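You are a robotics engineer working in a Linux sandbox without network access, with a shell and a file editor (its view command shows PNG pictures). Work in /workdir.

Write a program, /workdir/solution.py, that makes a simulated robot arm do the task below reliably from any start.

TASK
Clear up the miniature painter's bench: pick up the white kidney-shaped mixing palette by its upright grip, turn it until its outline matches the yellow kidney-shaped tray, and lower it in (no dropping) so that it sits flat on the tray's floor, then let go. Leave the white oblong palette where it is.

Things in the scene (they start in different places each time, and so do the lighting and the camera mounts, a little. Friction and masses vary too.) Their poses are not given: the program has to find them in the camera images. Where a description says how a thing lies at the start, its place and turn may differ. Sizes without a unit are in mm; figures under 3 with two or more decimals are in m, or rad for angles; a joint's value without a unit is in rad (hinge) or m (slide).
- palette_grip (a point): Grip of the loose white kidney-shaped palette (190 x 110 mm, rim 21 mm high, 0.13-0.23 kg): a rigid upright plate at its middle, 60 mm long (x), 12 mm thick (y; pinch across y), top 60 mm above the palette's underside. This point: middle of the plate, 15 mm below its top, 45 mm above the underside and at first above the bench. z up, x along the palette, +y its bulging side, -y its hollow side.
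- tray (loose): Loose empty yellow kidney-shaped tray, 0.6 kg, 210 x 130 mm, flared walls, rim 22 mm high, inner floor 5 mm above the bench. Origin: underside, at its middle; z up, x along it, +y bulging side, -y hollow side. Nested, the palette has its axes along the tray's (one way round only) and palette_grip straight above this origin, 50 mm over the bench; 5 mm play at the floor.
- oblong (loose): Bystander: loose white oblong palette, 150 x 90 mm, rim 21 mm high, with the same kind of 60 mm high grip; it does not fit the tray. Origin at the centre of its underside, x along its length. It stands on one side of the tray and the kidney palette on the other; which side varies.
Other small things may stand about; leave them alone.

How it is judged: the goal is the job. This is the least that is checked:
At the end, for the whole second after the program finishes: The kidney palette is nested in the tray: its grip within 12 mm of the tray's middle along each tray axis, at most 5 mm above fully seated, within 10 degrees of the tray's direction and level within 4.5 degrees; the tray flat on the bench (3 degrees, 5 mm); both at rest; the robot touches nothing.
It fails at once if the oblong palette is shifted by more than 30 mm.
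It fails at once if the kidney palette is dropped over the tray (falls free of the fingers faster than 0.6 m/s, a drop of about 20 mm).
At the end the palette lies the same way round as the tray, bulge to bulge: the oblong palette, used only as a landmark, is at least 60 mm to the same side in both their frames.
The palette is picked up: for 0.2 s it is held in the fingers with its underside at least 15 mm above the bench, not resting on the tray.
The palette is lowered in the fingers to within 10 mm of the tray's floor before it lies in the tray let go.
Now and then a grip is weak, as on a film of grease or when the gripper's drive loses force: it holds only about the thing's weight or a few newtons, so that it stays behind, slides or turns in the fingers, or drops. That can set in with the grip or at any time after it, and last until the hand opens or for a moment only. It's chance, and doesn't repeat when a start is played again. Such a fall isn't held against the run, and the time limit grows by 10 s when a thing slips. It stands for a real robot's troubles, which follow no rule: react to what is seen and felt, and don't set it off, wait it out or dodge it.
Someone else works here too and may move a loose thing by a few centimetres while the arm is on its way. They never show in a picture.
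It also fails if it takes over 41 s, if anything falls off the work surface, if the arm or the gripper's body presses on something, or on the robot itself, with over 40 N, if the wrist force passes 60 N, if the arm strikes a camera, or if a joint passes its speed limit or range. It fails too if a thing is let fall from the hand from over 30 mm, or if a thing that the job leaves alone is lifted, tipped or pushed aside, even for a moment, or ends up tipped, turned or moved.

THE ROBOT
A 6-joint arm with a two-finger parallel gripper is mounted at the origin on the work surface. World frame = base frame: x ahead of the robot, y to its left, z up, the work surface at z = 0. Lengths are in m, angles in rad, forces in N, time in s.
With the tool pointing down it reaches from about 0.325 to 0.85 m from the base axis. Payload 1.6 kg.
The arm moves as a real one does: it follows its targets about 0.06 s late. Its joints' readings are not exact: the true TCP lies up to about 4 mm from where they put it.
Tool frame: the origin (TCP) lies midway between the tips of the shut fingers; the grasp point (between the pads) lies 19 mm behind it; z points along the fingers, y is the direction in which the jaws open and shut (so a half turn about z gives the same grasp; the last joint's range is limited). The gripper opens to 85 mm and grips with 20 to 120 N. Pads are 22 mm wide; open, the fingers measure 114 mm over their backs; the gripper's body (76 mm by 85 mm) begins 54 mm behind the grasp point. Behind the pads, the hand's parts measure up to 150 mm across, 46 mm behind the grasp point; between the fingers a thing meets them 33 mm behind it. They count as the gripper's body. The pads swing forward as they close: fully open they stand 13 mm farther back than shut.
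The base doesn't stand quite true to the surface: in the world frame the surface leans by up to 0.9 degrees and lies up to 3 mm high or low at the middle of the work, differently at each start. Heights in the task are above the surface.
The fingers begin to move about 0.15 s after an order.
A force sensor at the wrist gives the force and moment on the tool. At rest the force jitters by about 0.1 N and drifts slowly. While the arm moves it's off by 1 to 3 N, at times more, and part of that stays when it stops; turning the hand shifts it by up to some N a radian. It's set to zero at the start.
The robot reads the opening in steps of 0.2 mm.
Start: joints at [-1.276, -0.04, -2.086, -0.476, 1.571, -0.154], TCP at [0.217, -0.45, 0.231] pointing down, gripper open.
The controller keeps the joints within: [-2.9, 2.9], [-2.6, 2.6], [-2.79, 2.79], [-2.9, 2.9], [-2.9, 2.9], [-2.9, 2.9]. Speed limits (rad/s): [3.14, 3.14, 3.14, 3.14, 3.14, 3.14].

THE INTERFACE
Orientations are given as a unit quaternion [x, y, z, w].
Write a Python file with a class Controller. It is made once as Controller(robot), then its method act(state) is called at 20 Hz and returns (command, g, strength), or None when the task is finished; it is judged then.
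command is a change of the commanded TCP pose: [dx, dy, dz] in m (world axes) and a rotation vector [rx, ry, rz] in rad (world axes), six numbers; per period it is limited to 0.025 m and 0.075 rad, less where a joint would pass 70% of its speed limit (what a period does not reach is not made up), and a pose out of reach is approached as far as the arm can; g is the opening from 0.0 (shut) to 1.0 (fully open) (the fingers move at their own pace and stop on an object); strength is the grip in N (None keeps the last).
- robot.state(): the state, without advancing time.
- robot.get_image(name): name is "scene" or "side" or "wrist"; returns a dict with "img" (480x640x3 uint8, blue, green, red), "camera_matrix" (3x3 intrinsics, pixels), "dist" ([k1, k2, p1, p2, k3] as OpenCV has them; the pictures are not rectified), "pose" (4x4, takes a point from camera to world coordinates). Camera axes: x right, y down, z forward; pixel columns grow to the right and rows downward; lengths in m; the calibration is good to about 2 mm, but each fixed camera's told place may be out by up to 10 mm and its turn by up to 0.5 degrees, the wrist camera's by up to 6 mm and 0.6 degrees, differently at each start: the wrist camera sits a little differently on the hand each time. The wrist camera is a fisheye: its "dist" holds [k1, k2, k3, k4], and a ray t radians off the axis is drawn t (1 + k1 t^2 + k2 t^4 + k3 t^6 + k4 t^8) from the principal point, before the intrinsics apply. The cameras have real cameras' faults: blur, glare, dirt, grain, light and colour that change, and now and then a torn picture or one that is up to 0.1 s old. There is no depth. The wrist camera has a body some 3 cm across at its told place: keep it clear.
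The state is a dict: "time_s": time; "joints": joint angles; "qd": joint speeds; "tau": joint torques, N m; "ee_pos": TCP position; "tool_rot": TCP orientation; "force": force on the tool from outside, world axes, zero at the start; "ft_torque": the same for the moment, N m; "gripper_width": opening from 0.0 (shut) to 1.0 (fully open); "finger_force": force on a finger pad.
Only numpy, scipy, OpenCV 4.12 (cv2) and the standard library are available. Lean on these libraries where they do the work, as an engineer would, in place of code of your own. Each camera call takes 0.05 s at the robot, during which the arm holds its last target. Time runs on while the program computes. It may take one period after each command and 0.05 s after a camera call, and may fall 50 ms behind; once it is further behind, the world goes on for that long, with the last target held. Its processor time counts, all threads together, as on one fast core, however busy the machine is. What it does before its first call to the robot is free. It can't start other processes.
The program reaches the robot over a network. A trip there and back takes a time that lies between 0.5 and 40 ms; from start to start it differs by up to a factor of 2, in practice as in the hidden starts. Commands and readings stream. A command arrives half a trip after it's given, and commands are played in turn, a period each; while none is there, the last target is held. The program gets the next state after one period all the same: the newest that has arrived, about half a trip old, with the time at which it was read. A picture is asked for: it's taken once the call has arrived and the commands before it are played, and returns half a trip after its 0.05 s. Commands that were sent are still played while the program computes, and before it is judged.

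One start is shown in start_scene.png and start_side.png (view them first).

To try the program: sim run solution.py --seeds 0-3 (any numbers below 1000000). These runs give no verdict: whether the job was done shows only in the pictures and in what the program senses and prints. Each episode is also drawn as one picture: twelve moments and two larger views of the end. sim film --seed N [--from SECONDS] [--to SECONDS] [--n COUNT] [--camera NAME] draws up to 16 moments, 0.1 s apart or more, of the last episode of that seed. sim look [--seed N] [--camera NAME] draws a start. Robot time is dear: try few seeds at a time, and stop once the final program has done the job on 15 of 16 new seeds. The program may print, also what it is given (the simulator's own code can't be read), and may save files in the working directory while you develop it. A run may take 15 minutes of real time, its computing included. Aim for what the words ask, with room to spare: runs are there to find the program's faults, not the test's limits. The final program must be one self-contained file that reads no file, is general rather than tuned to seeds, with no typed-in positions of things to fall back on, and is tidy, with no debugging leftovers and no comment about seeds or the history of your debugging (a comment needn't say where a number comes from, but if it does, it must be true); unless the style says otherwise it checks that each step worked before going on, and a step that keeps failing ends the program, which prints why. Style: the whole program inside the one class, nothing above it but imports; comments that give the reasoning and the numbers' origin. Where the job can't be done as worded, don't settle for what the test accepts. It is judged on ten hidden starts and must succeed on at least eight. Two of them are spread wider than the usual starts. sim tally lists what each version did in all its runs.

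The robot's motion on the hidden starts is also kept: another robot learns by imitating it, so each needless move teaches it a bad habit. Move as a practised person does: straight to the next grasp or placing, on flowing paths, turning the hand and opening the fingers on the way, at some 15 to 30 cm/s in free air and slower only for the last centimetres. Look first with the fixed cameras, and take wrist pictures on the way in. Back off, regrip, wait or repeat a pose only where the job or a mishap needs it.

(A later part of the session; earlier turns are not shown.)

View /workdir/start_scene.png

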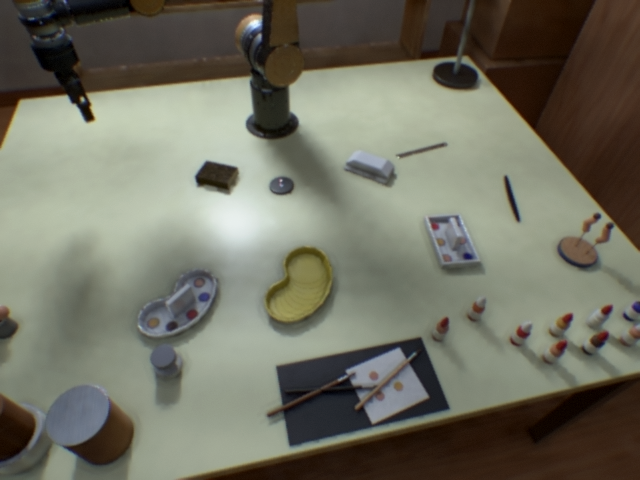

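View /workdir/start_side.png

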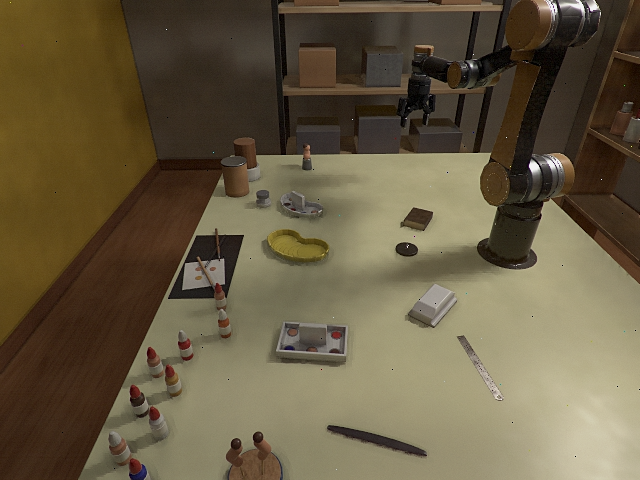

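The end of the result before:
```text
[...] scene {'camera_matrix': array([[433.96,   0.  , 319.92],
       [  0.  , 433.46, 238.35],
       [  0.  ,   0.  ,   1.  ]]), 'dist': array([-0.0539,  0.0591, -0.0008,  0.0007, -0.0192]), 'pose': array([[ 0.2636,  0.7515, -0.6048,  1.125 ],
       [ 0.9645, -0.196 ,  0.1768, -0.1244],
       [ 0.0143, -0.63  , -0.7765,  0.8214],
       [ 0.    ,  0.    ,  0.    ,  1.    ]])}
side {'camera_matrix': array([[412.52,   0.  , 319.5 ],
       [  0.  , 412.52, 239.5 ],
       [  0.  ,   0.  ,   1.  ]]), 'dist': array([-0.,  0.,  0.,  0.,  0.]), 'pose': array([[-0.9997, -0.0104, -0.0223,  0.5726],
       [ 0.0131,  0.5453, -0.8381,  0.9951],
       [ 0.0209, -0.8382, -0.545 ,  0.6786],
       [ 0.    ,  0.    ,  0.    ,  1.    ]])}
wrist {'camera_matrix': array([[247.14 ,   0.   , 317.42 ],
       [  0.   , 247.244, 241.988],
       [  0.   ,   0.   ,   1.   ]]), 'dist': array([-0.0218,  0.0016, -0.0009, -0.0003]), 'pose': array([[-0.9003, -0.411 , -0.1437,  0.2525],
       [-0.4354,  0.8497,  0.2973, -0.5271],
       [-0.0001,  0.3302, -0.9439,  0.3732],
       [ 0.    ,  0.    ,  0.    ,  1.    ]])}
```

```bash
cd /workdir; cat > util.py <<'E'
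import cv2,numpy as np,pickle,glob
np.set_printoptions(precision=4,suppress=True,linewidth=170)
KEYS='11249695 11388851 11406563 11312956 11475524 11332117 11360210 11124352'.split()
def proj(v,P):
    T=v['pose'];K=v['camera_matrix'];d=v['dist']
    c=(P-T[:3,3])@T[:3,:3]
    if len(d)==4:
        r=np.hypot(c[...,0],c[...,1])+1e-12;t=np.arctan2(r,c[...,2]);t2=t*t
        s=t*(1+t2*(d[0]+t2*(d[1]+t2*(d[2]+t2*d[3]))))/r
        x,y=c[...,0]*s,c[...,1]*s
    else:
        a,b=c[...,0]/c[...,2],c[...,1]/c[...,2];r2=a*a+b*b;s=1+r2*(d[0]+r2*(d[1]+r2*d[4]))
        x=a*s+2*d[2]*a*b+d[3]*(r2+2*a*a);y=b*s+d[2]*(r2+2*b*b)+2*d[3]*a*b
    return np.stack([K[0,0]*x+K[0,2],K[1,1]*y+K[1,2]],-1)
def ortho(v,x0,x1,y0,y1,z,res):
    X,Y=np.meshgrid(np.arange(x0,x1,res),np.arange(y0,y1,res),indexing='ij')
    uv=proj(v,np.stack([X,Y,X*0+z],-1)).astype(np.float32)
    return cv2.remap(v['img'],uv,None,cv2.INTER_CUBIC)
E
python3 -c "
from util import *
R=[]
for k in KEYS:
    d=pickle.load(open(f'data/start_{k}.pkl','rb'))
    R.append(np.vstack([ortho(d[n],.2,.9,-.6,.6,.021,.0025) for n in ('scene','side')]))
cv2.imwrite('m.png',np.vstack([np.hstack(R[:4]),np.hstack(R[4:])]))
from scipy.spatial.transform import Rotation as Ro
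s=d['state'];T=np.eye(4);T[:3,:3]=Ro.from_quat(s['tool_rot']).as_matrix();T[:3,3]=s['ee_pos'];print(T);print(np.linalg.inv(T)@d['wrist']['pose'])
"
```

View /workdir/m.png

```text
[[ 0.4349 -0.9005 -0.0002  0.2173]
 [-0.9005 -0.4349  0.0048 -0.4488]
 [-0.0044 -0.002  -1.      0.2296]
 [ 0.      0.      0.      1.    ]]
[[ 0.0005 -0.9453 -0.3263  0.0844]
 [ 1.      0.0003  0.0007  0.0018]
 [-0.0005 -0.3263  0.9453 -0.1436]
 [ 0.      0.      0.      1.    ]]
```

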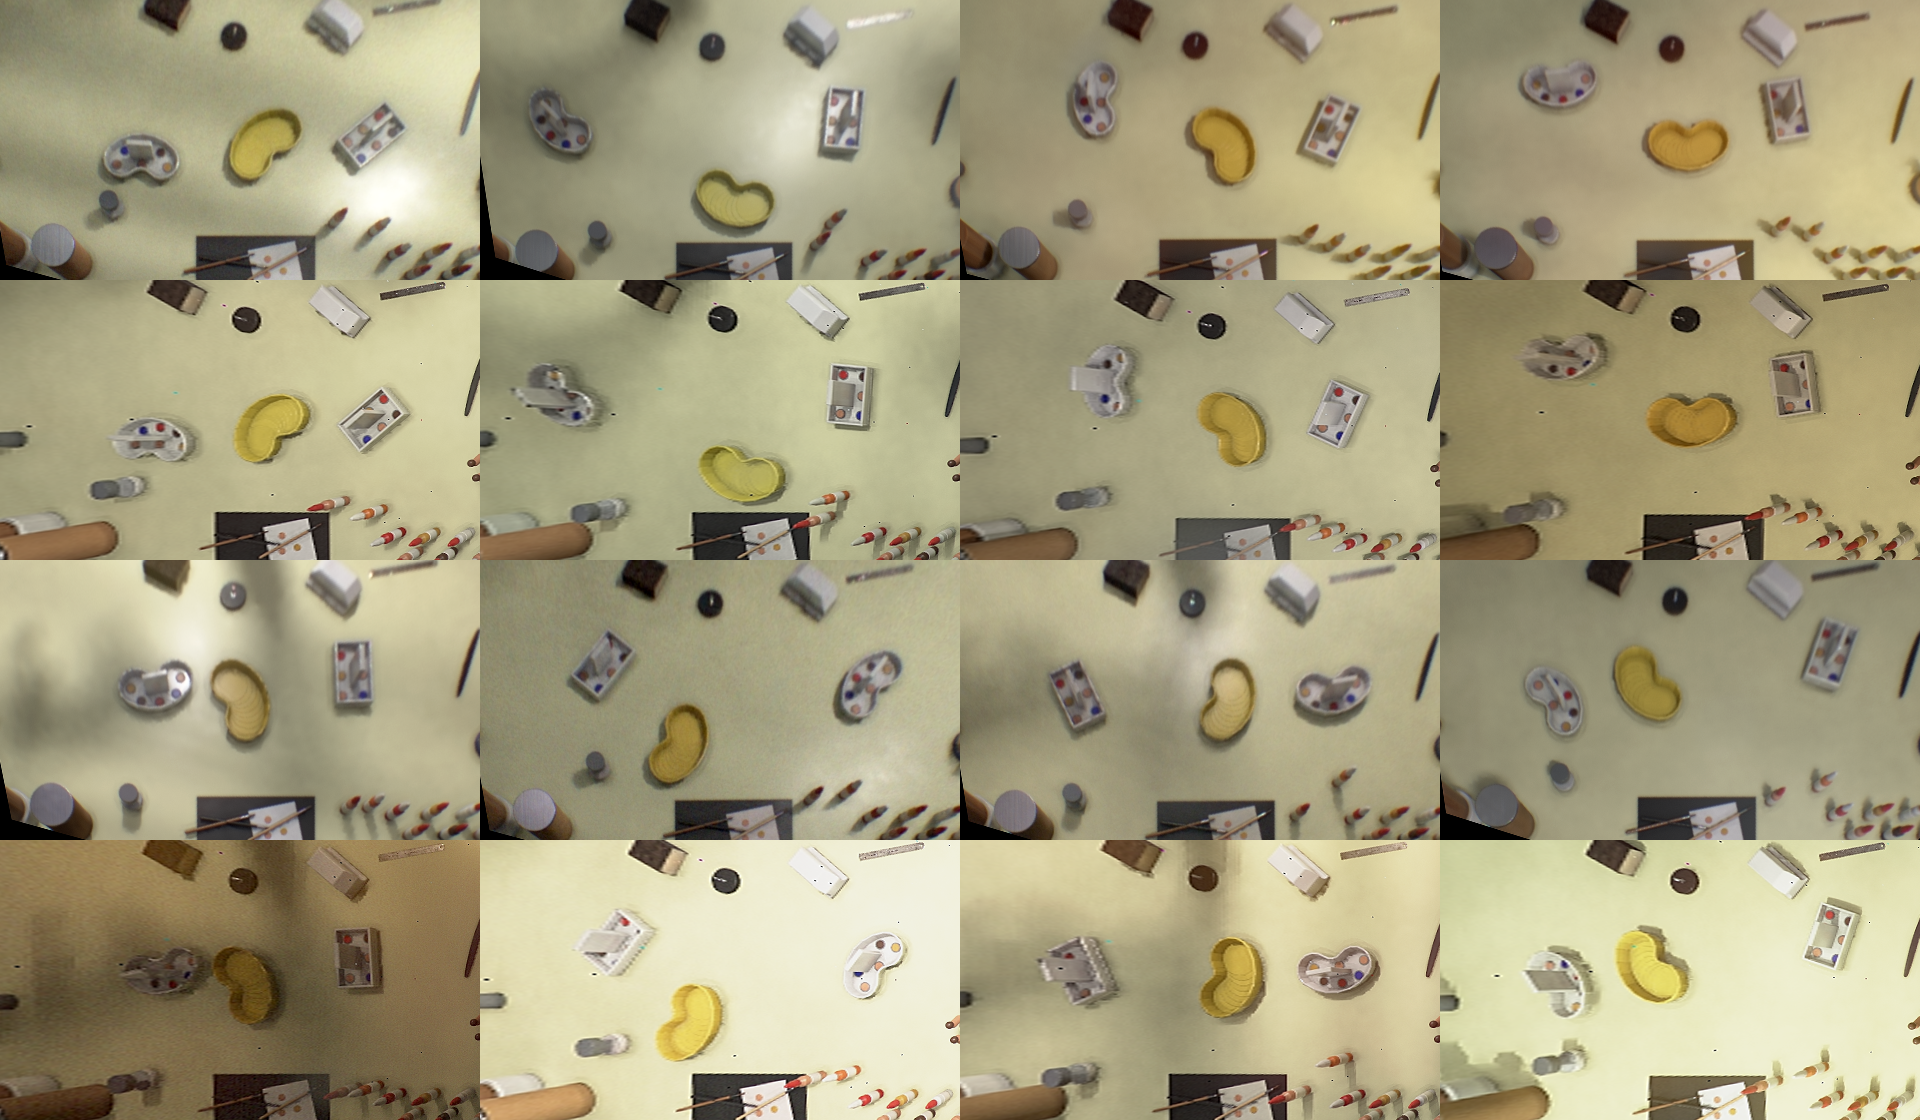

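```bash
cd /workdir; cat > survey.py <<'E'
import pickle,numpy as np
from scipy.spatial.transform import Rotation as Ro
class Controller:
    def __init__(s,r):
        s.r=r;s.st=r.state();s.p=s.st['ee_pos'].copy();s.R=Ro.from_quat(s.st['tool_rot']);s.V=[];s.L=[];s.g=1.;s.gen=s.run()
    def go(s,p,yaw,wait=6):
        R=Ro.from_euler('z',yaw,degrees=True)*Ro.from_euler('x',np.pi)
        d=np.array(p)-s.p;w=(R*s.R.inv()).as_rotvec()
        n=int(max(np.linalg.norm(d)/.01,np.linalg.norm(w)/.04,8))
        u=np.diff((1-np.cos(np.linspace(0,np.pi,n+1)))/2)
        for a in u: yield np.r_[d*a,w*a]
        s.p=np.array(p);s.R=R
        for _ in range(wait): yield np.zeros(6)
        v=s.r.get_image('wrist');v['state']=s.r.state();s.V.append(v);print(p,yaw,s.st['ee_pos'].round(4),s.st['joints'].round(2),s.st['force'].round(1),s.st['gripper_width'],s.st['finger_force'])
    def run(s):
        for p,y in [((.59,-.2475,.2),-90),((.59,-.2475,.14),-90),((.59,-.2475,.085),-90),((.59,-.2475,.085),0),((.59,-.2475,.085),90),((.56,.0625,.15),90),((.56,.0625,.07),90),((.56,.0625,.07),0),((.56,.0625,.07),-90)]:
            yield from s.go(p,y)
        s.g=.5
        yield from s.go((.56,.0625,.1),-90)
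        s.g=0
        yield from s.go((.56,.0625,.07),-90)
        pickle.dump((s.V,s.L),open('data/survey.pkl','wb'))
    def act(s,st):
        s.st=st;s.L.append(st);c=next(s.gen,None)
        return None if c is None else (c,s.g,40)
E
sim run survey.py --seeds 0; python3 -c "
from util import *
V,L=pickle.load(open('data/survey.pkl','rb'))
I=[v['img'] for v in V]+[V[0]['img']*0]
cv2.imwrite('m.png',np.vstack([np.hstack(I[i:i+3]) for i in (0,3,6,9)]))"
```

View /workdir/m.png

```text
seed 0: ran (18.72 s)
  peaks (forces smoothed over 0.04 s; joint_speed as a share of its limit): {'wrist_N': 2.3, 'joint_speed': 0.4}
  printed:
    (0.59, -0.2475, 0.2) -90 [ 0.5898 -0.2479  0.2015] [-0.52  0.36 -1.71 -0.5   1.57  1.06] [-0.1  0.3 -0.7] 0.9991100702576111 0.0
    (0.59, -0.2475, 0.14) -90 [ 0.5901 -0.2482  0.1416] [-0.52  0.45 -1.78 -0.66  1.57  1.06] [ 0.4  0.1 -0.6] 0.9991100702576111 0.0
    (0.59, -0.2475, 0.085) -90 [ 0.5896 -0.2482  0.0864] [-0.52  0.56 -1.82 -0.81  1.57  1.06] [ 0.1  0.1 -0.4] 0.9991100702576111 0.0
    (0.59, -0.2475, 0.085) 0 [ 0.5898 -0.2484  0.0865] [-0.52  0.56 -1.82 -0.81  1.57 -0.52] [-1.   0.  -0.4] 0.9991100702576111 0.0
    (0.59, -0.2475, 0.085) 90 [ 0.5894 -0.2482  0.0861] [-0.52  0.56 -1.82 -0.8   1.57 -2.09] [-1.  -1.4  0.1] 0.9991100702576111 0.0
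    (0.56, 0.0625, 0.15) 90 [0.5595 0.0624 0.1513] [-0.03  0.26 -2.02 -0.72  1.58 -1.6 ] [-0.5 -1.5 -0.2] 0.9991100702576111 0.0
    (0.56, 0.0625, 0.07) 90 [0.5604 0.0613 0.0727] [-0.03  0.44 -2.09 -0.96  1.57 -1.6 ] [-1.1 -1.2 -0.4] 0.9991100702576111 0.0
    (0.56, 0.0625, 0.07) 0 [0.5597 0.0617 0.0715] [-0.03  0.45 -2.09 -0.97  1.57 -0.02] [-1.4 -0.3 -0.2] 0.9991100702576111 0.0
    (0.56, 0.0625, 0.07) -90 [0.5594 0.0618 0.0711] [-0.02  0.45 -2.09 -0.96  1.57  1.55] [ 0.5  0.1 -0.4] 0.9991100702576111 0.0
    (0.56, 0.0625, 0.1) -90 [0.5596 0.0618 0.1012] [-0.02  0.37 -2.07 -0.87  1.57  1.55] [ 0.  -0.1 -0.1] 0.49955503512880556 0.0
    (0.56, 0.0625, 0.07) -90 [0.56   0.0617 0.0719] [-0.02  0.44 -2.09 -0.96  1.57  1.55] [-0.  -0.2 -0.1] 0.0 0.0
seed 0 drawn, picture: /workdir/pics/film_9_0.png
1 run
```

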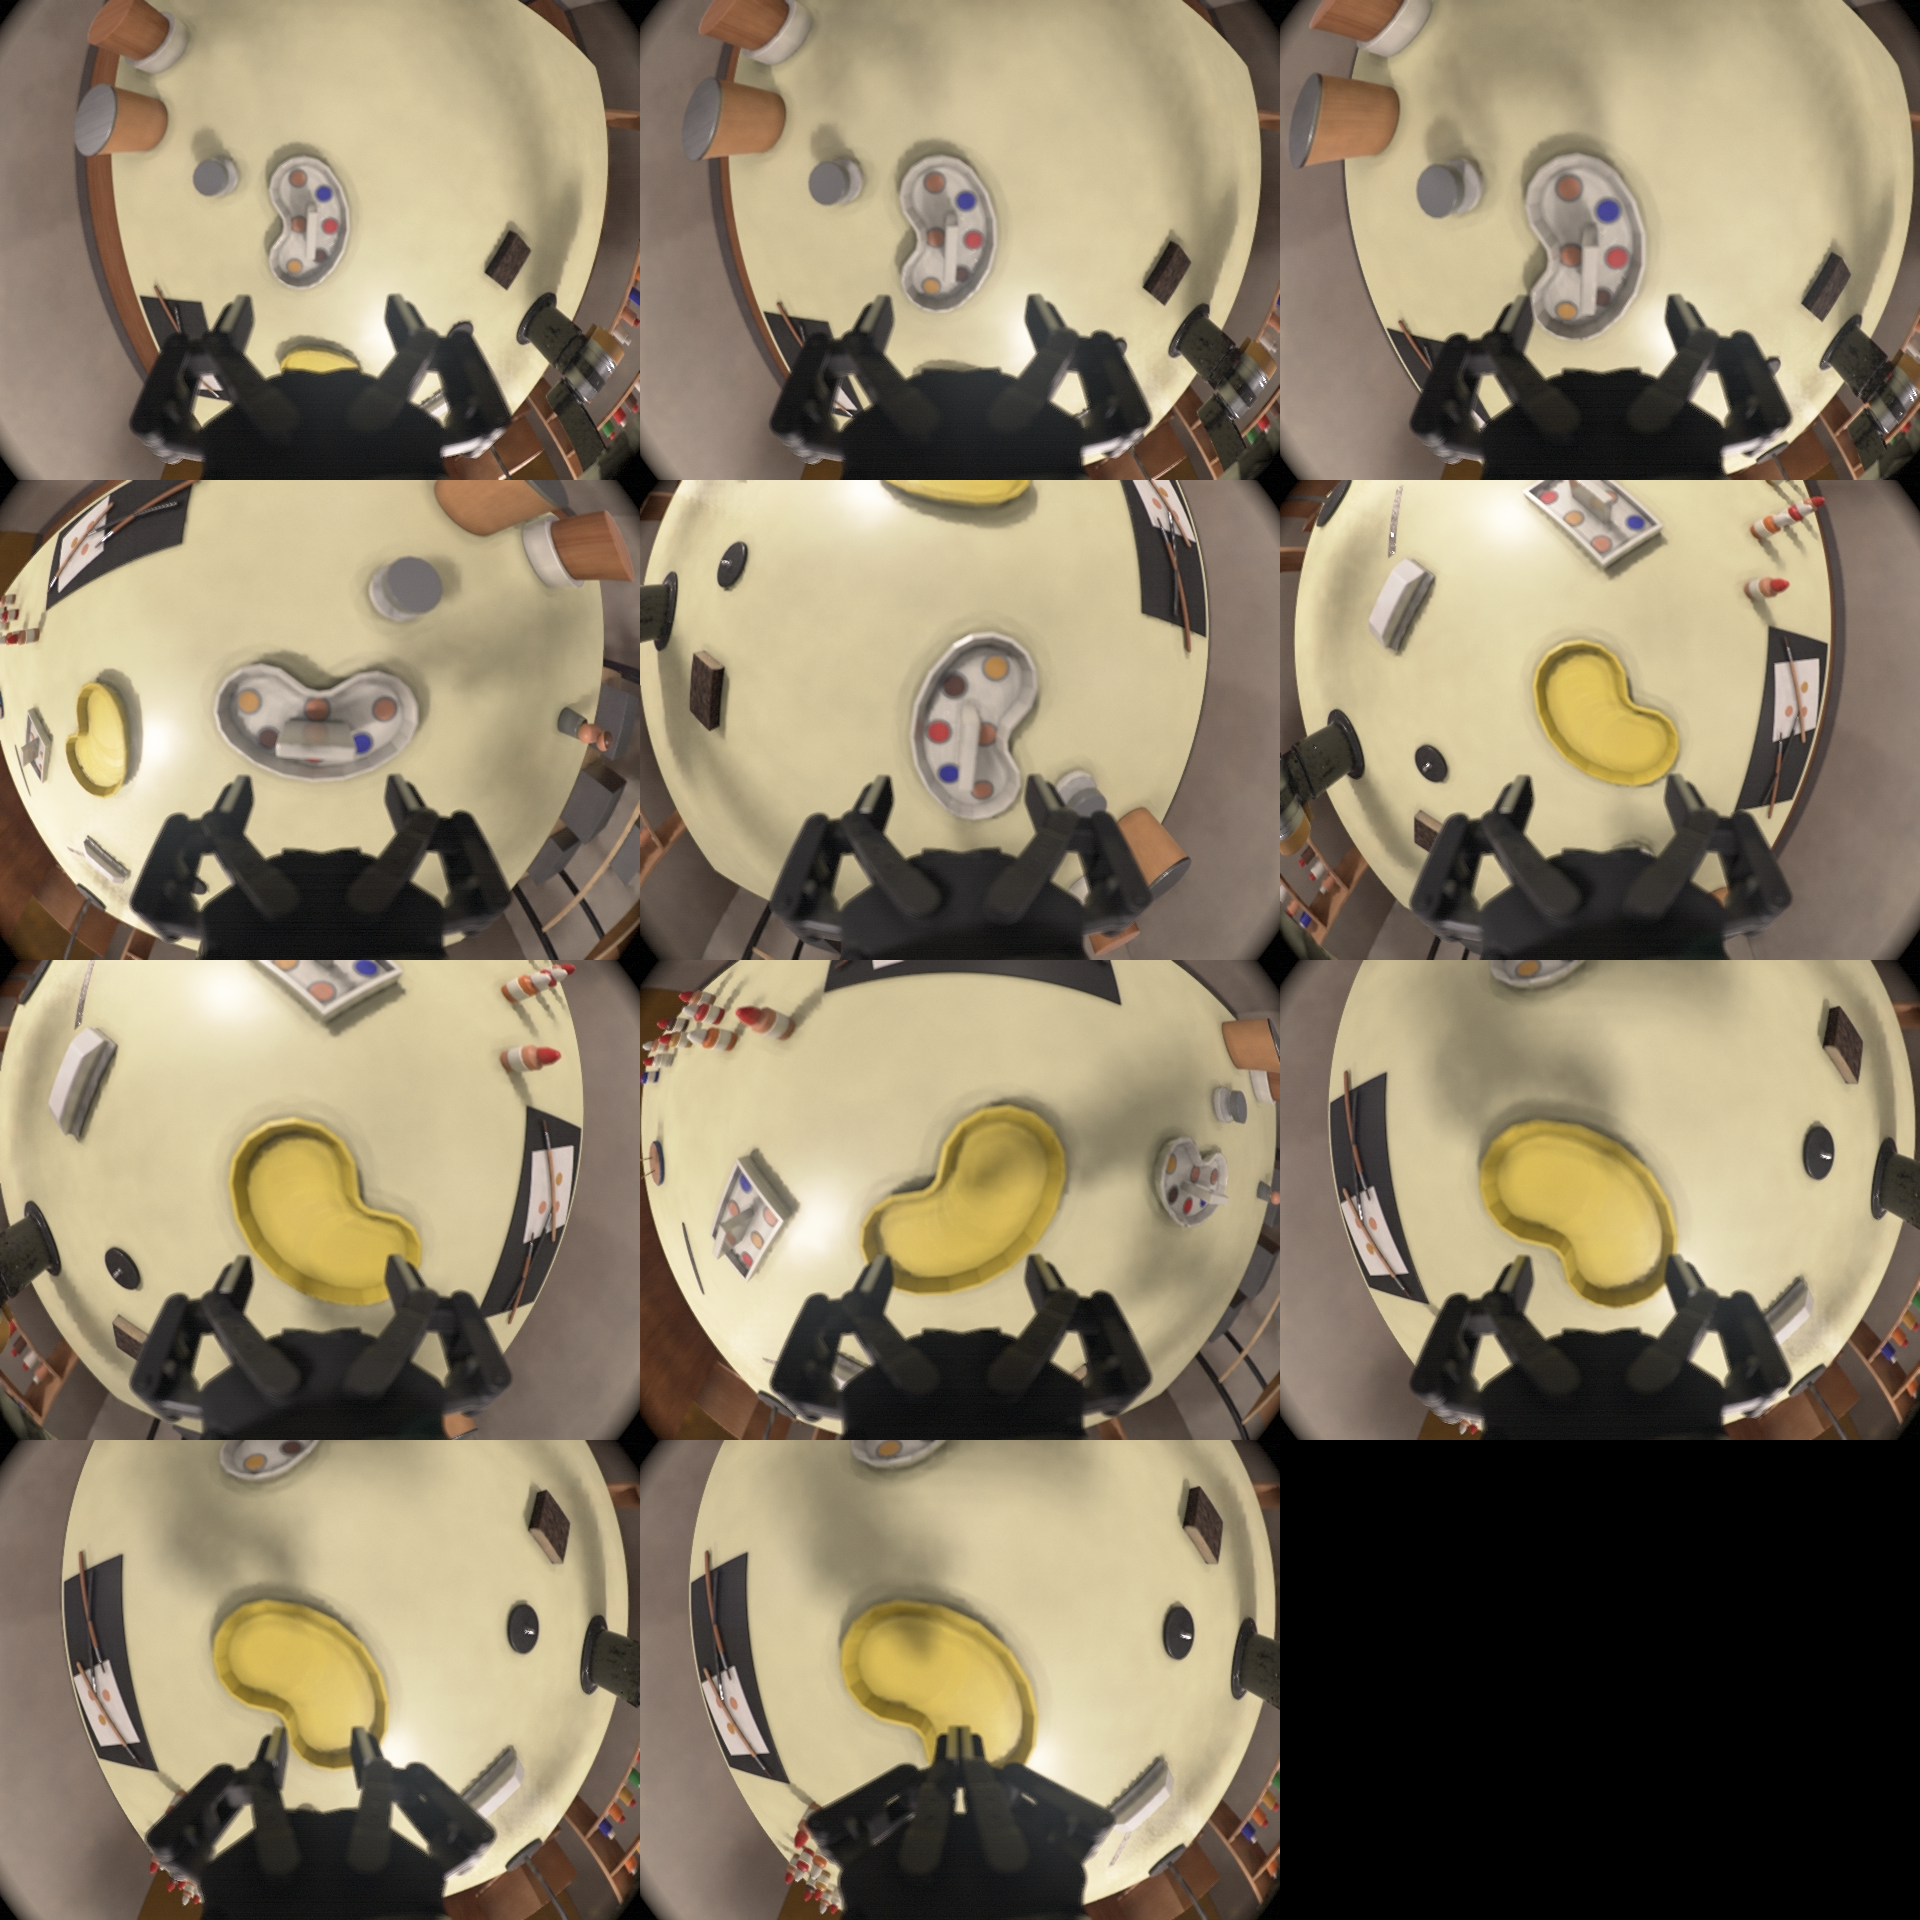

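```bash
cd /workdir; cat > o.py <<'E'
from util import *
V,L=pickle.load(open('data/survey.pkl','rb'))
def loc(v,c,yaw,z,res=.00025):
    X,Y=np.meshgrid(np.arange(-.12,.12,res),np.arange(.08,-.08,-res))
    a=np.radians(yaw);P=np.stack([c[0]+X*np.cos(a)-Y*np.sin(a),c[1]+X*np.sin(a)+Y*np.cos(a),X*0+z],-1)
    return cv2.remap(v['img'],proj(v,P).astype(np.float32),None,cv2.INTER_CUBIC)
if __name__=='__main__':
  cv2.imwrite('m.png',np.hstack([np.vstack([loc(V[i],(.596,-.2475),88,.021) for i in (2,3,4)]),np.vstack([loc(V[i],(.56,.0625),135,.022) for i in (6,7,8)])]))
E
python3 o.py
```

View /workdir/m.png

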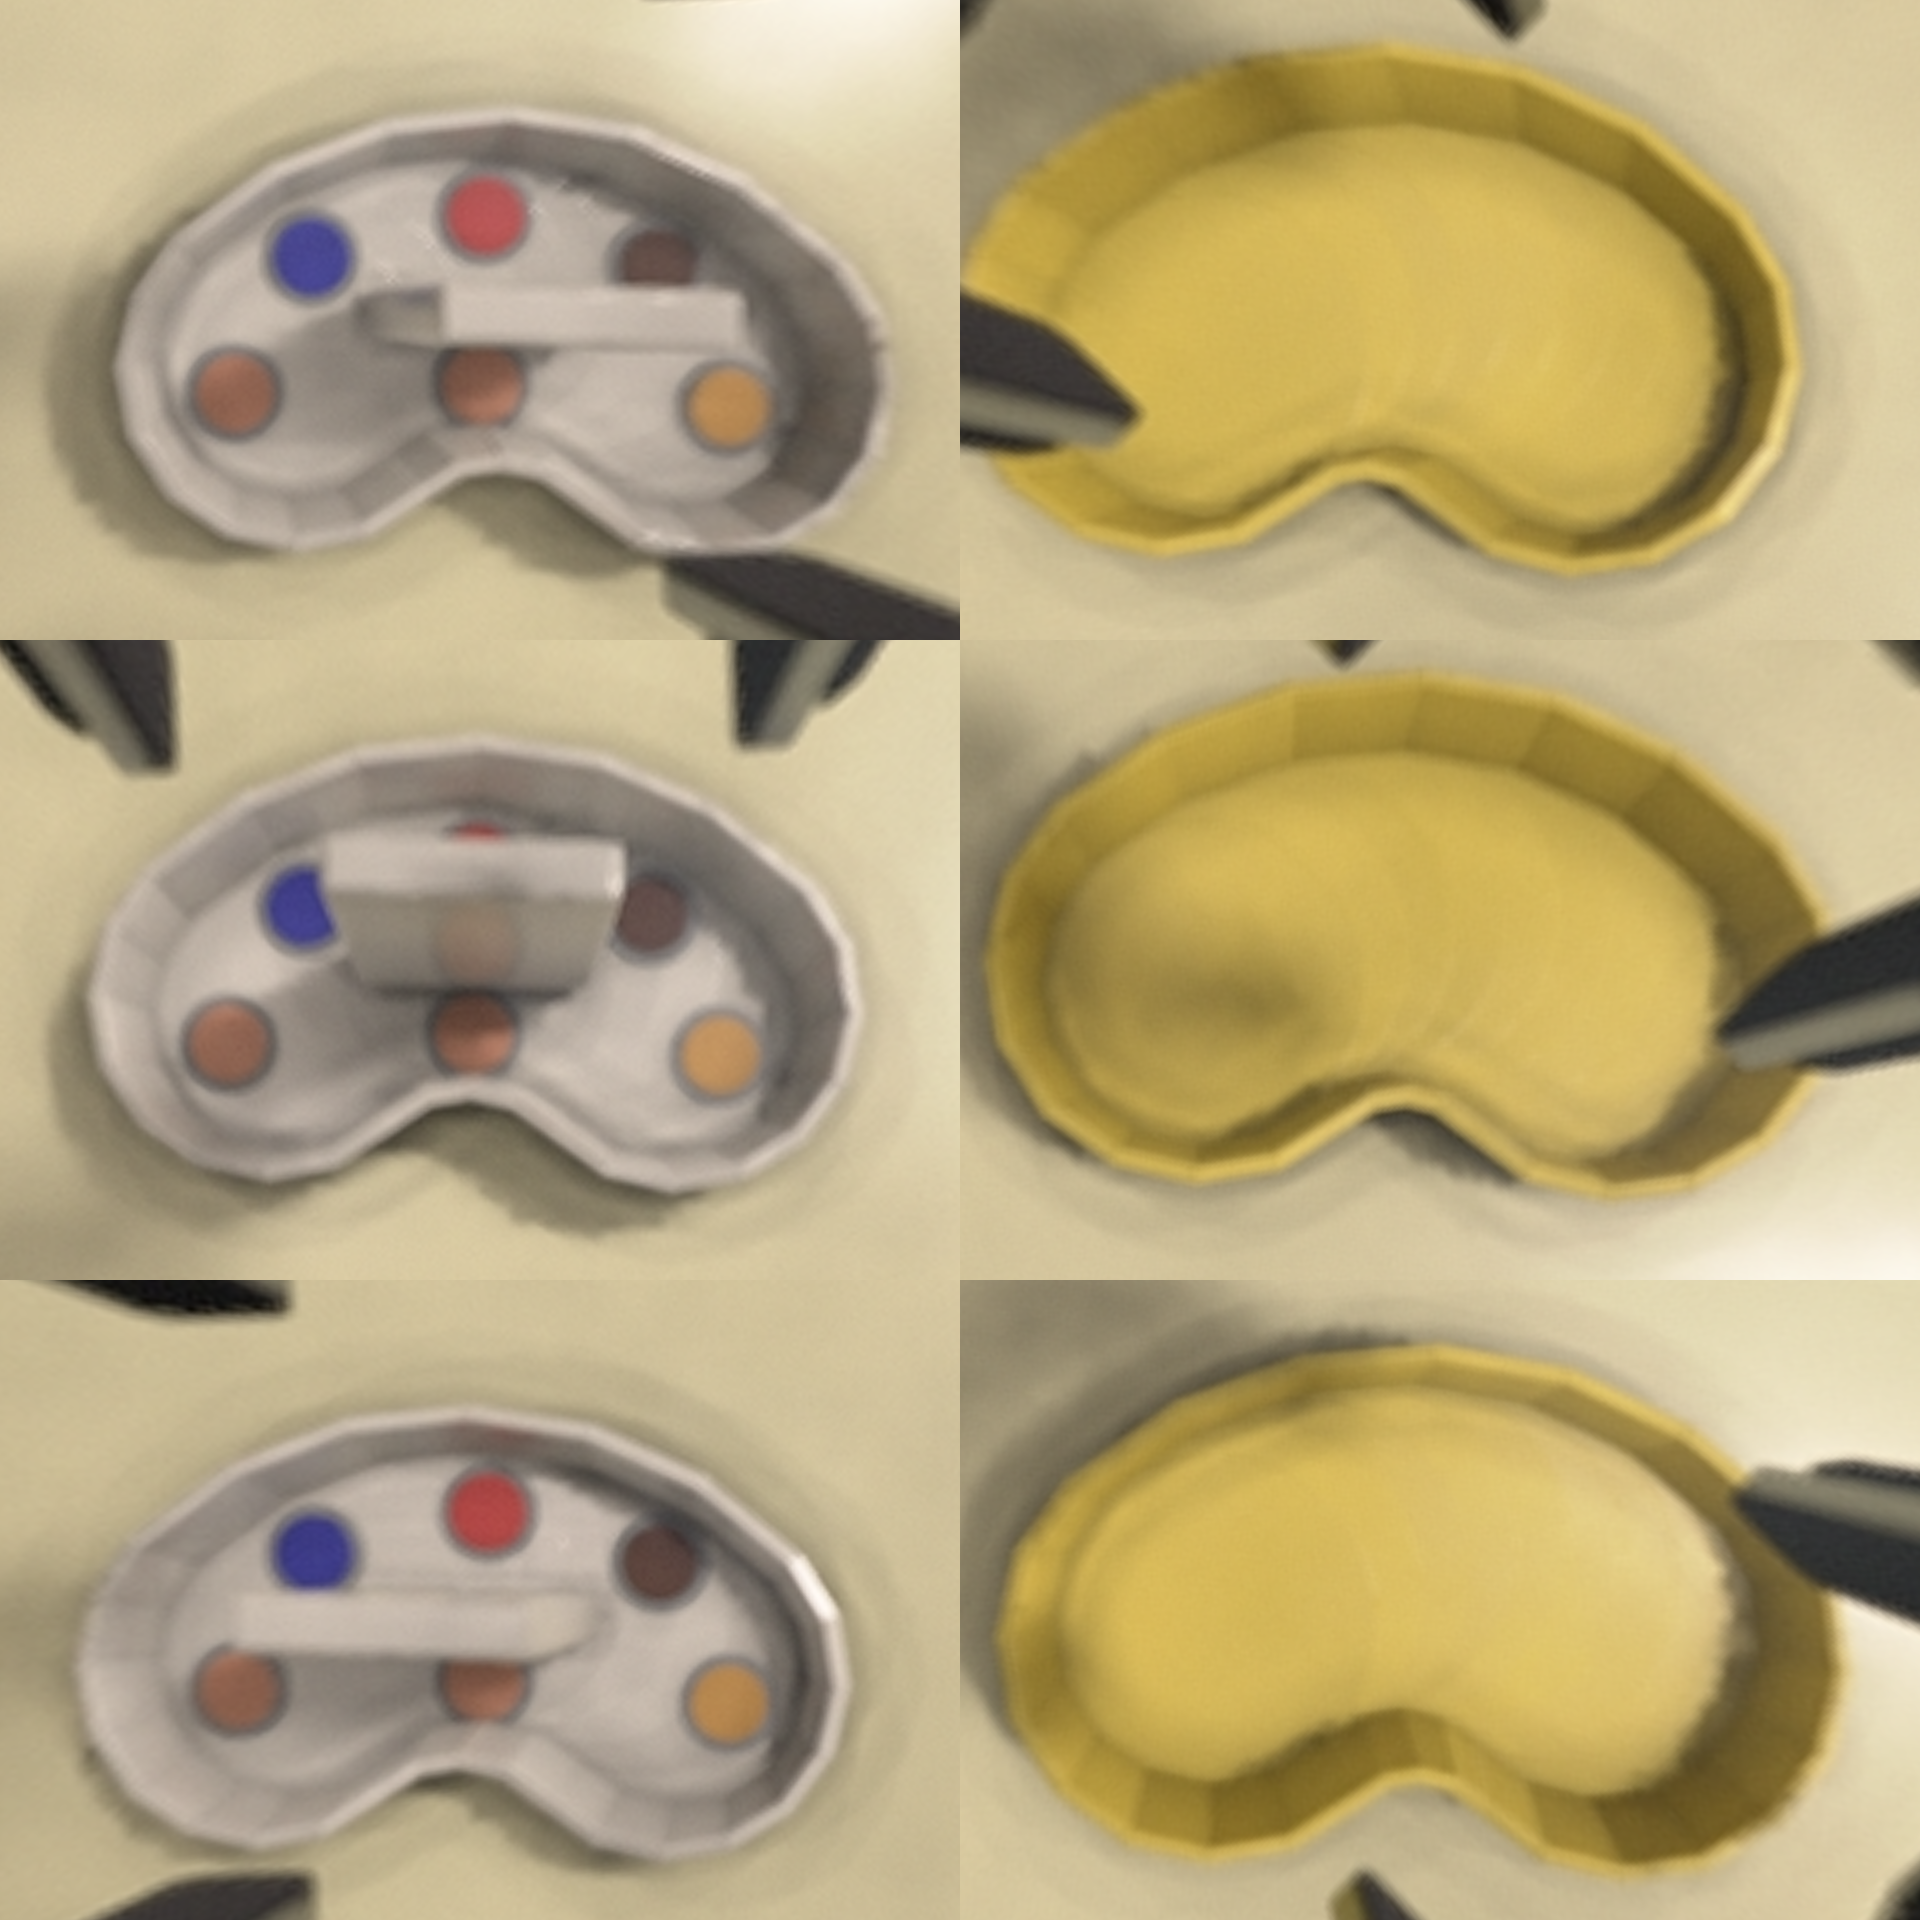

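```bash
cd /workdir; cat > shape.py <<'E'
from o import *
from scipy.optimize import least_squares
from scipy.spatial.transform import Rotation as Ro
def tcp(s):
    T=np.eye(4);T[:3,:3]=Ro.from_quat(s['tool_rot']).as_matrix();T[:3,3]=s['ee_pos'];return T
def contour(v,c,yaw,z,sg):
    I=loc(v,c,yaw,z).astype(np.float32);f=cv2.GaussianBlur((I[...,1]-I[...,0])/(I[...,1]+I[...,0]),(0,0),2)
    b=np.median(f[5:25]);o=np.median(f[250:400,300:660]);m=((f-(b+o)/2)*sg>0)&(I[...,1]>70)
    C=max(cv2.findContours(m.astype(np.uint8),0,1)[0],key=cv2.contourArea)[::6,0]
    dark=cv2.dilate(cv2.erode((I[...,2]<75).astype(np.uint8),np.ones((9,9))),np.ones((81,81)))
    C=C[dark[C[:,1],C[:,0]]==0]
    return np.c_[C[:,0]*.25-120,80-C[:,1]*.25]
def sd(P,Q):
    A=P;B=np.roll(P,-1,0);e=B-A;t=np.clip(((Q[:,None]-A)*e).sum(-1)/(e*e).sum(-1),0,1);d=Q[:,None]-A-t[...,None]*e
    n=np.linalg.norm(d,axis=-1);j=n.argmin(1);i=np.arange(len(Q));return n[i,j]*np.sign(e[j,0]*d[i,j,1]-e[j,1]*d[i,j,0])
def full(h): return np.vstack([h,h[-2:0:-1]*[-1,1]])
if __name__=='__main__':
  for name,ids,c,yaw,z,sg,h in (('pal',(1,2,3,4),(.596,-.2475),88,.021,-1,[(0,54),(31,49),(60,37),(84,20),(93,3),(96,-14),(89,-36),(74,-53),(52,-59),(32,-55),(10,-40),(0,-38)]),('tray',(5,6,7,8,9),(.56,.0625),135,.022,1,[(0,64),(34,59),(65,46),(90,27),(102,7),(105,-14),(98,-40),(80,-60),(53,-68),(28,-64),(7,-49),(0,-47)])):
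    Cs=[contour(V[i],np.array(c)+([.005,-.005] if sg>0 else 0),yaw,z,sg) for i in ids];h=np.array(h,float)
    def res(p):
        H=p[:24].reshape(-1,2);r=[H[[0,-1],0]*100,(H-h).ravel()*.05,[p[24:].reshape(-1,4)[:,3].mean()*1e4]]
        for C,q in zip(Cs,p[24:].reshape(-1,4)):
            R=np.array([[np.cos(q[2]),-np.sin(q[2])],[np.sin(q[2]),np.cos(q[2])]]);r.append(sd(full(H),(C-q[:2])@R*(1+q[3])))
        return np.concatenate(r)
    s=least_squares(res,np.r_[h.ravel(),np.zeros(4*len(ids))],loss='soft_l1',f_scale=.4,x_scale='jac')
    print(name,np.median(abs(s.fun)),s.x[:24].reshape(-1,2).round(1).tolist(),'\n',s.x[24:].reshape(-1,4))
  for v in V[::2]: print((np.linalg.inv(tcp(v['state']))@v['pose'])[:3,3])
  R=[]
  for k in KEYS:
    d=pickle.load(open(f'data/start_{k}.pkl','rb'));M=np.linalg.inv(tcp(d['state']))@d['wrist']['pose'];print(M[:3,3],M[:3,2])
    R.append(cv2.resize(d['wrist']['img'][260:400,160:480],None,fx=3,fy=3,interpolation=cv2.INTER_CUBIC))
  cv2.imwrite('m.png',np.hstack([np.vstack(R[:4]),np.vstack(R[4:])]))
E
python3 shape.py
```

View /workdir/m.png

```text
pal 0.1884472747422739 [[0.0, 53.7], [31.0, 49.8], [59.3, 37.9], [84.1, 18.4], [93.6, 4.3], [97.3, -14.6], [92.7, -34.6], [74.5, -53.7], [51.9, -59.3], [34.1, -55.9], [10.0, -39.9], [-0.0, -38.0]] 
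 [[ 6.031  -0.4607 -0.0283  0.0021]
 [ 6.2569  0.1177 -0.027   0.0005]
 [-0.5376  2.5746 -0.0244 -0.0043]
 [-3.8146 -4.7611 -0.0274  0.0017]]
tray 0.2511796723912021 [[0.0, 64.7], [34.3, 60.0], [63.6, 47.6], [90.9, 26.6], [102.8, 8.4], [106.2, -17.8], [93.0, -48.0], [72.1, -62.5], [51.2, -66.4], [30.7, -62.2], [7.4, -46.8], [-0.0, -45.3]] 
 [[-8.6357  4.8369 -0.0416  0.0057]
 [-8.9859  5.0265 -0.0442 -0.0021]
 [-0.8699  8.3629 -0.034   0.0032]
 [ 2.5085 -0.8866 -0.0396 -0.0063]
 [ 1.6495 -0.8238 -0.0423 -0.0006]]
[ 0.0844  0.0018 -0.1436]
[ 0.0844  0.0018 -0.1436]
[ 0.0844  0.0018 -0.1436]
[ 0.0844  0.0019 -0.1437]
[ 0.0844  0.0019 -0.1436]
[ 0.0844  0.0018 -0.1437]
[ 0.0844  0.0018 -0.1436] [-0.3263  0.0007  0.9453]
[ 0.0844  0.0018 -0.1436] [-0.3263  0.0007  0.9453]
[ 0.0844  0.0019 -0.1436] [-0.3263  0.0006  0.9453]
[ 0.0844  0.0018 -0.1436] [-0.3263  0.0007  0.9453]
[ 0.0844  0.0018 -0.1436] [-0.3263  0.0007  0.9453]
[ 0.0844  0.0019 -0.1436] [-0.3263  0.0007  0.9453]
[ 0.0844  0.0018 -0.1436] [-0.3263  0.0007  0.9453]
[ 0.0844  0.0018 -0.1436] [-0.3263  0.0007  0.9453]
```

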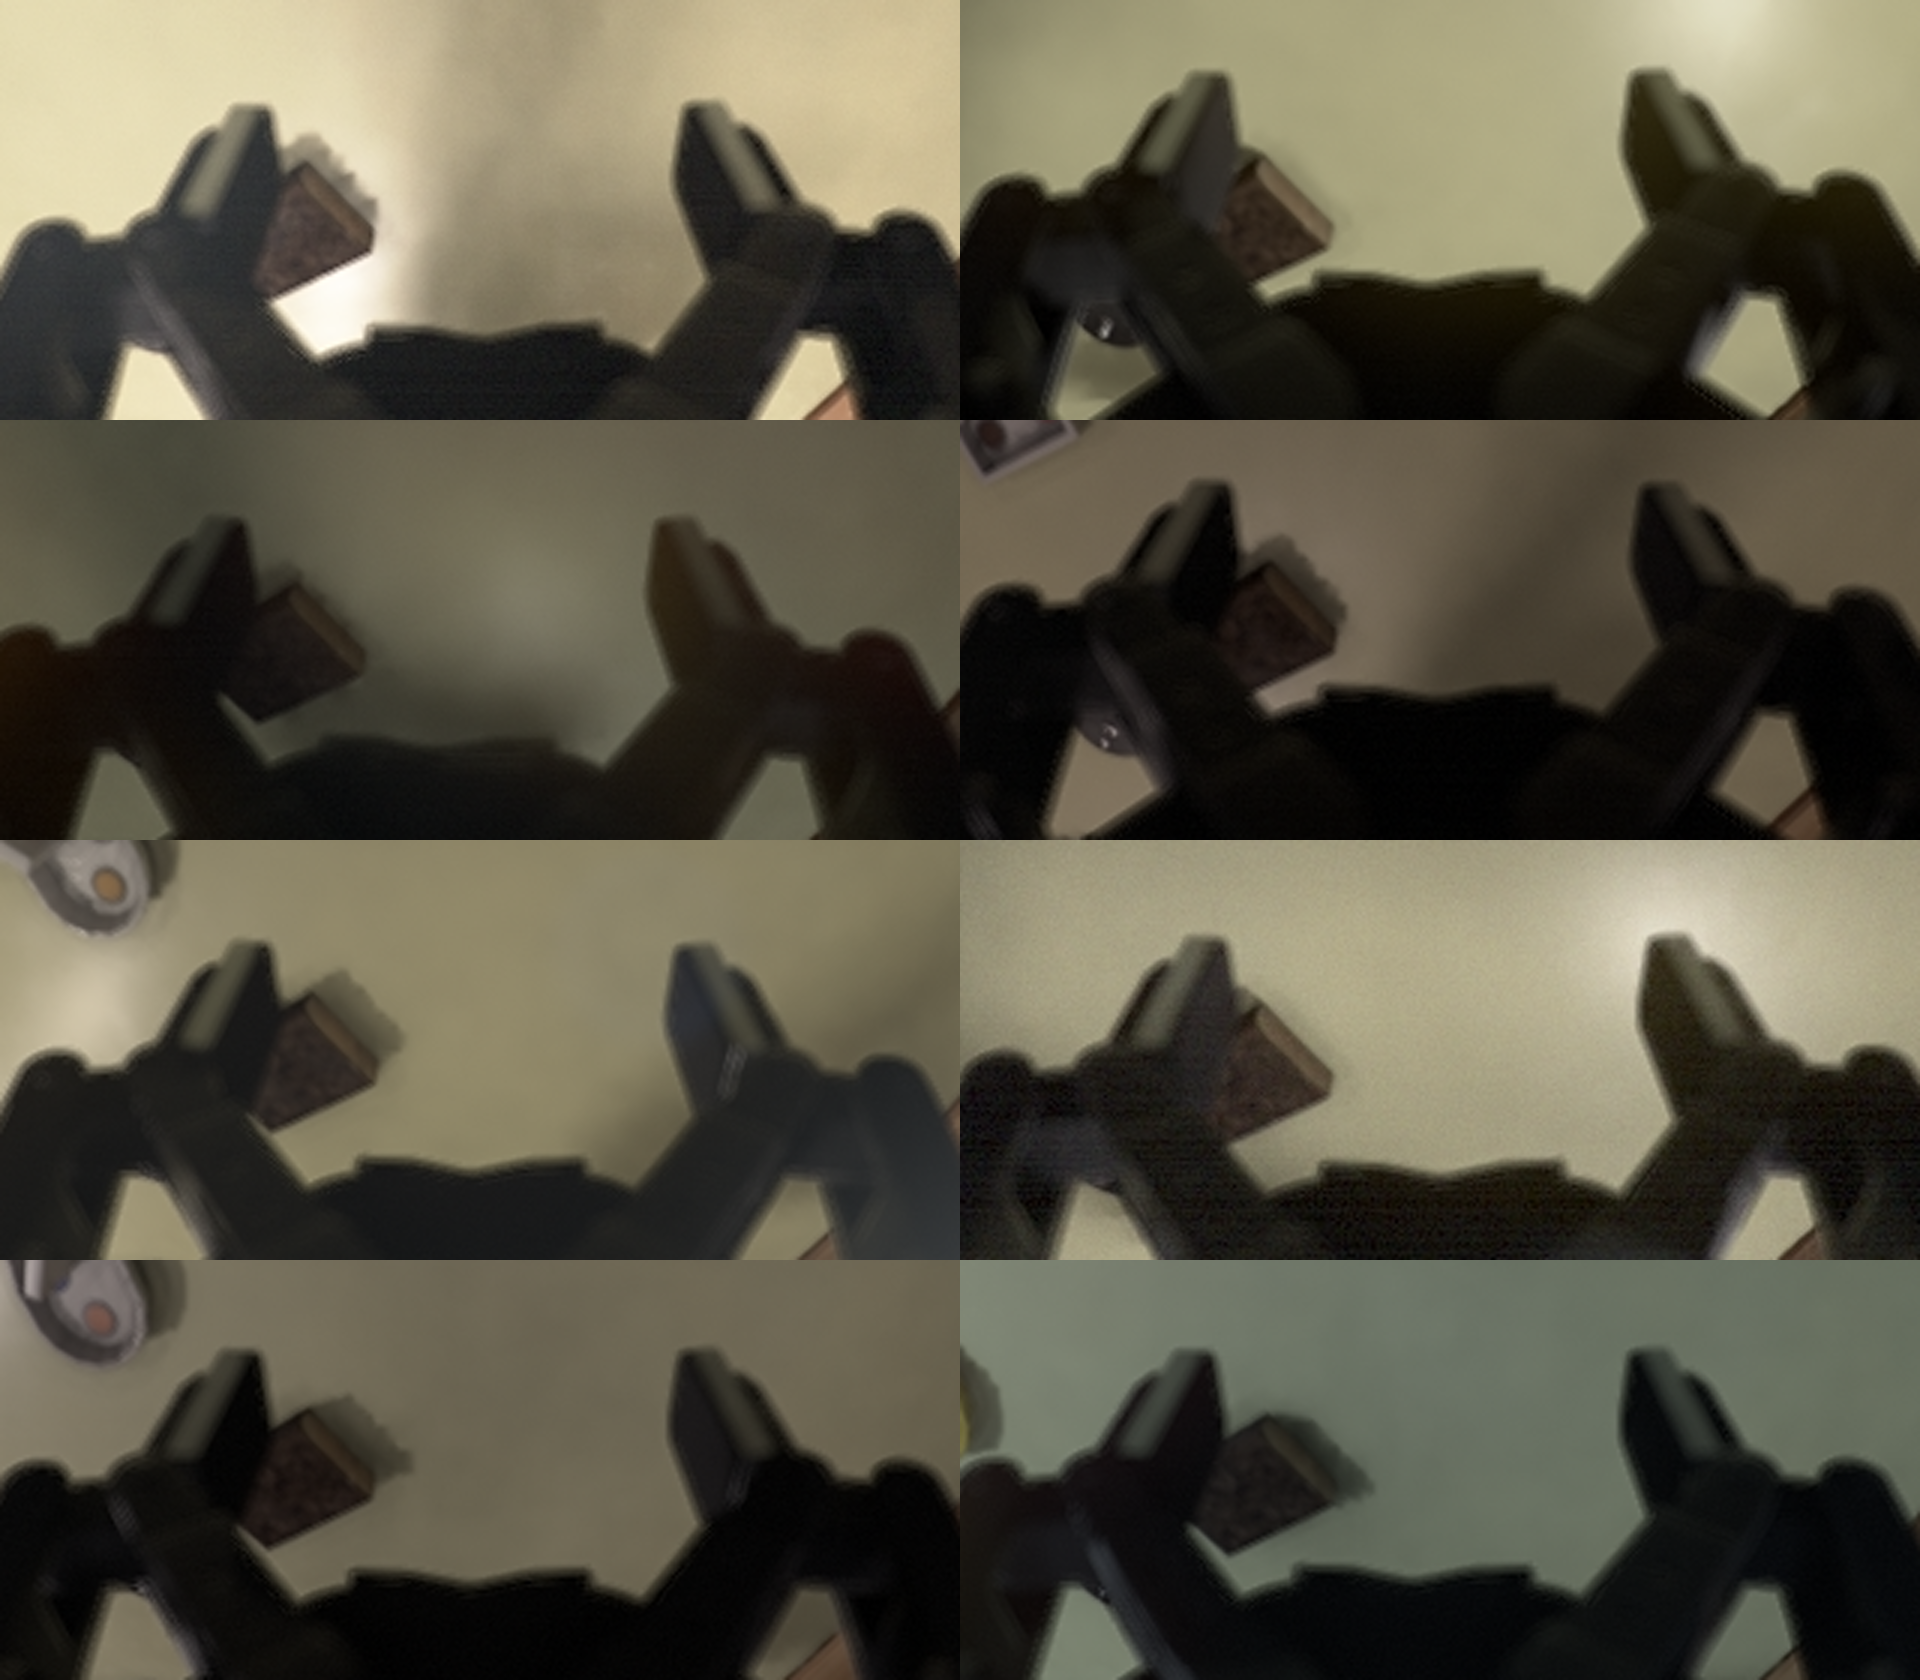

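```bash
cd /workdir; cat > shape2.py <<'E'
from shape import *
from scipy.ndimage import map_coordinates,gaussian_filter1d
h0=np.array([(0,53.5),(31,49.3),(59,37.3),(83,20),(93.3,4),(97.2,-14),(89.8,-37.7),(73.7,-53),(51,-59.5),(32,-55.8),(11,-39.8),(0,-38)],float)
sets=[(i,(.596,-.2475),88,.021,q,0) for i,q in zip((1,2,3,4),[(6.03,-.46,-.028),(6.26,.12,-.027),(-.54,2.57,-.0244),(-3.81,-4.76,-.0274)])]+[(i,(.565,.0575),135,.022,(q[0],q[1]+1.9,q[2]),1) for i,q in zip((5,6,7,8,9),[(-8.6,4.8,-.0416),(-9,5,-.044),(-.87,8.36,-.034),(2.5,-.9,-.04),(1.65,-.8,-.042)])]
P=full(h0);e=np.roll(P,-1,0)-P;n=np.c_[-e[:,1],e[:,0]]/np.linalg.norm(e,axis=1)[:,None]
pts=(P[:,None]+e[:,None]*np.linspace(.1,.9,6)[:,None]).reshape(-1,2);N=np.repeat(n,6,0)
def grow(P,d):
    e=np.roll(P,-1,0)-P;n=np.c_[-e[:,1],e[:,0]]/np.linalg.norm(e,axis=1)[:,None];m=np.roll(n,1,0)
    return P+d*(n+m)/(1+(n*m).sum(1))[:,None]
Cs=[]
for i,c,yaw,z,q,t in sets:
    I=loc(V[i],c,yaw,z).astype(float)/[160,200,215];b=I[...,0];y=I[...,1:].mean(-1);f=y-b if t else b-.6*y
    s=np.arange(-4,4,.1);Q=pts[:,None]+N[:,None]*(s+9*t)[:,None];R=np.array([[np.cos(q[2]),-np.sin(q[2])],[np.sin(q[2]),np.cos(q[2])]]);W=Q@R.T+q[:2]
    co=[(80-W[...,1])*4,(W[...,0]+120)*4];g=gaussian_filter1d(map_coordinates(f,co,order=1),5,axis=1,order=1,mode='nearest')
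    ok=map_coordinates(y,co,order=1).min(1)>.4
    Cs.append(Q[np.arange(len(Q)),g.argmin(1)][ok])
def res(p):
    H=p[:24].reshape(-1,2);q=p[25:].reshape(-1,4);r=[H[[0,-1],0]*100,(H-h0).ravel()*.05,[q[:4,3].mean()*1e4,q[:4,1].mean()*100]]
    for C,q,S in zip(Cs,q,sets):
        R=np.array([[np.cos(q[2]),-np.sin(q[2])],[np.sin(q[2]),np.cos(q[2])]]);r.append(sd(grow(full(H),p[24]*S[5]),(C-q[:2])@R*(1+q[3])))
    return np.concatenate(r)
s=least_squares(res,np.r_[h0.ravel(),9,np.zeros(36)],loss='soft_l1',f_scale=.3,x_scale='jac')
print(np.median(abs(s.fun)),s.x[:24].reshape(-1,2).round(1).tolist(),s.x[24],'\n',s.x[25:].reshape(-1,4))
E
python3 shape2.py
```

```text
0.2620480415839532 [[-0.0, 53.6], [31.3, 49.6], [59.5, 37.4], [84.3, 18.0], [93.9, 3.2], [97.2, -16.3], [91.2, -37.5], [72.7, -54.4], [51.3, -59.3], [33.7, -55.3], [11.2, -39.9], [-0.0, -37.7]] 8.723685931895064 
 [[ 0.1621  0.0502 -0.0002  0.0016]
 [ 0.3686 -0.0982 -0.001  -0.0044]
 [-0.238   0.0668 -0.0017 -0.0004]
 [ 0.224  -0.0188 -0.0006  0.0032]
 [ 1.0235 -0.1527 -0.0033  0.0021]
 [ 0.7163 -0.0947 -0.0024 -0.0067]
 [ 1.3134 -0.1351 -0.0097 -0.0078]
 [ 0.9036  0.0271 -0.0017 -0.0106]
 [ 1.2077 -0.0335 -0.0027 -0.006 ]]
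```

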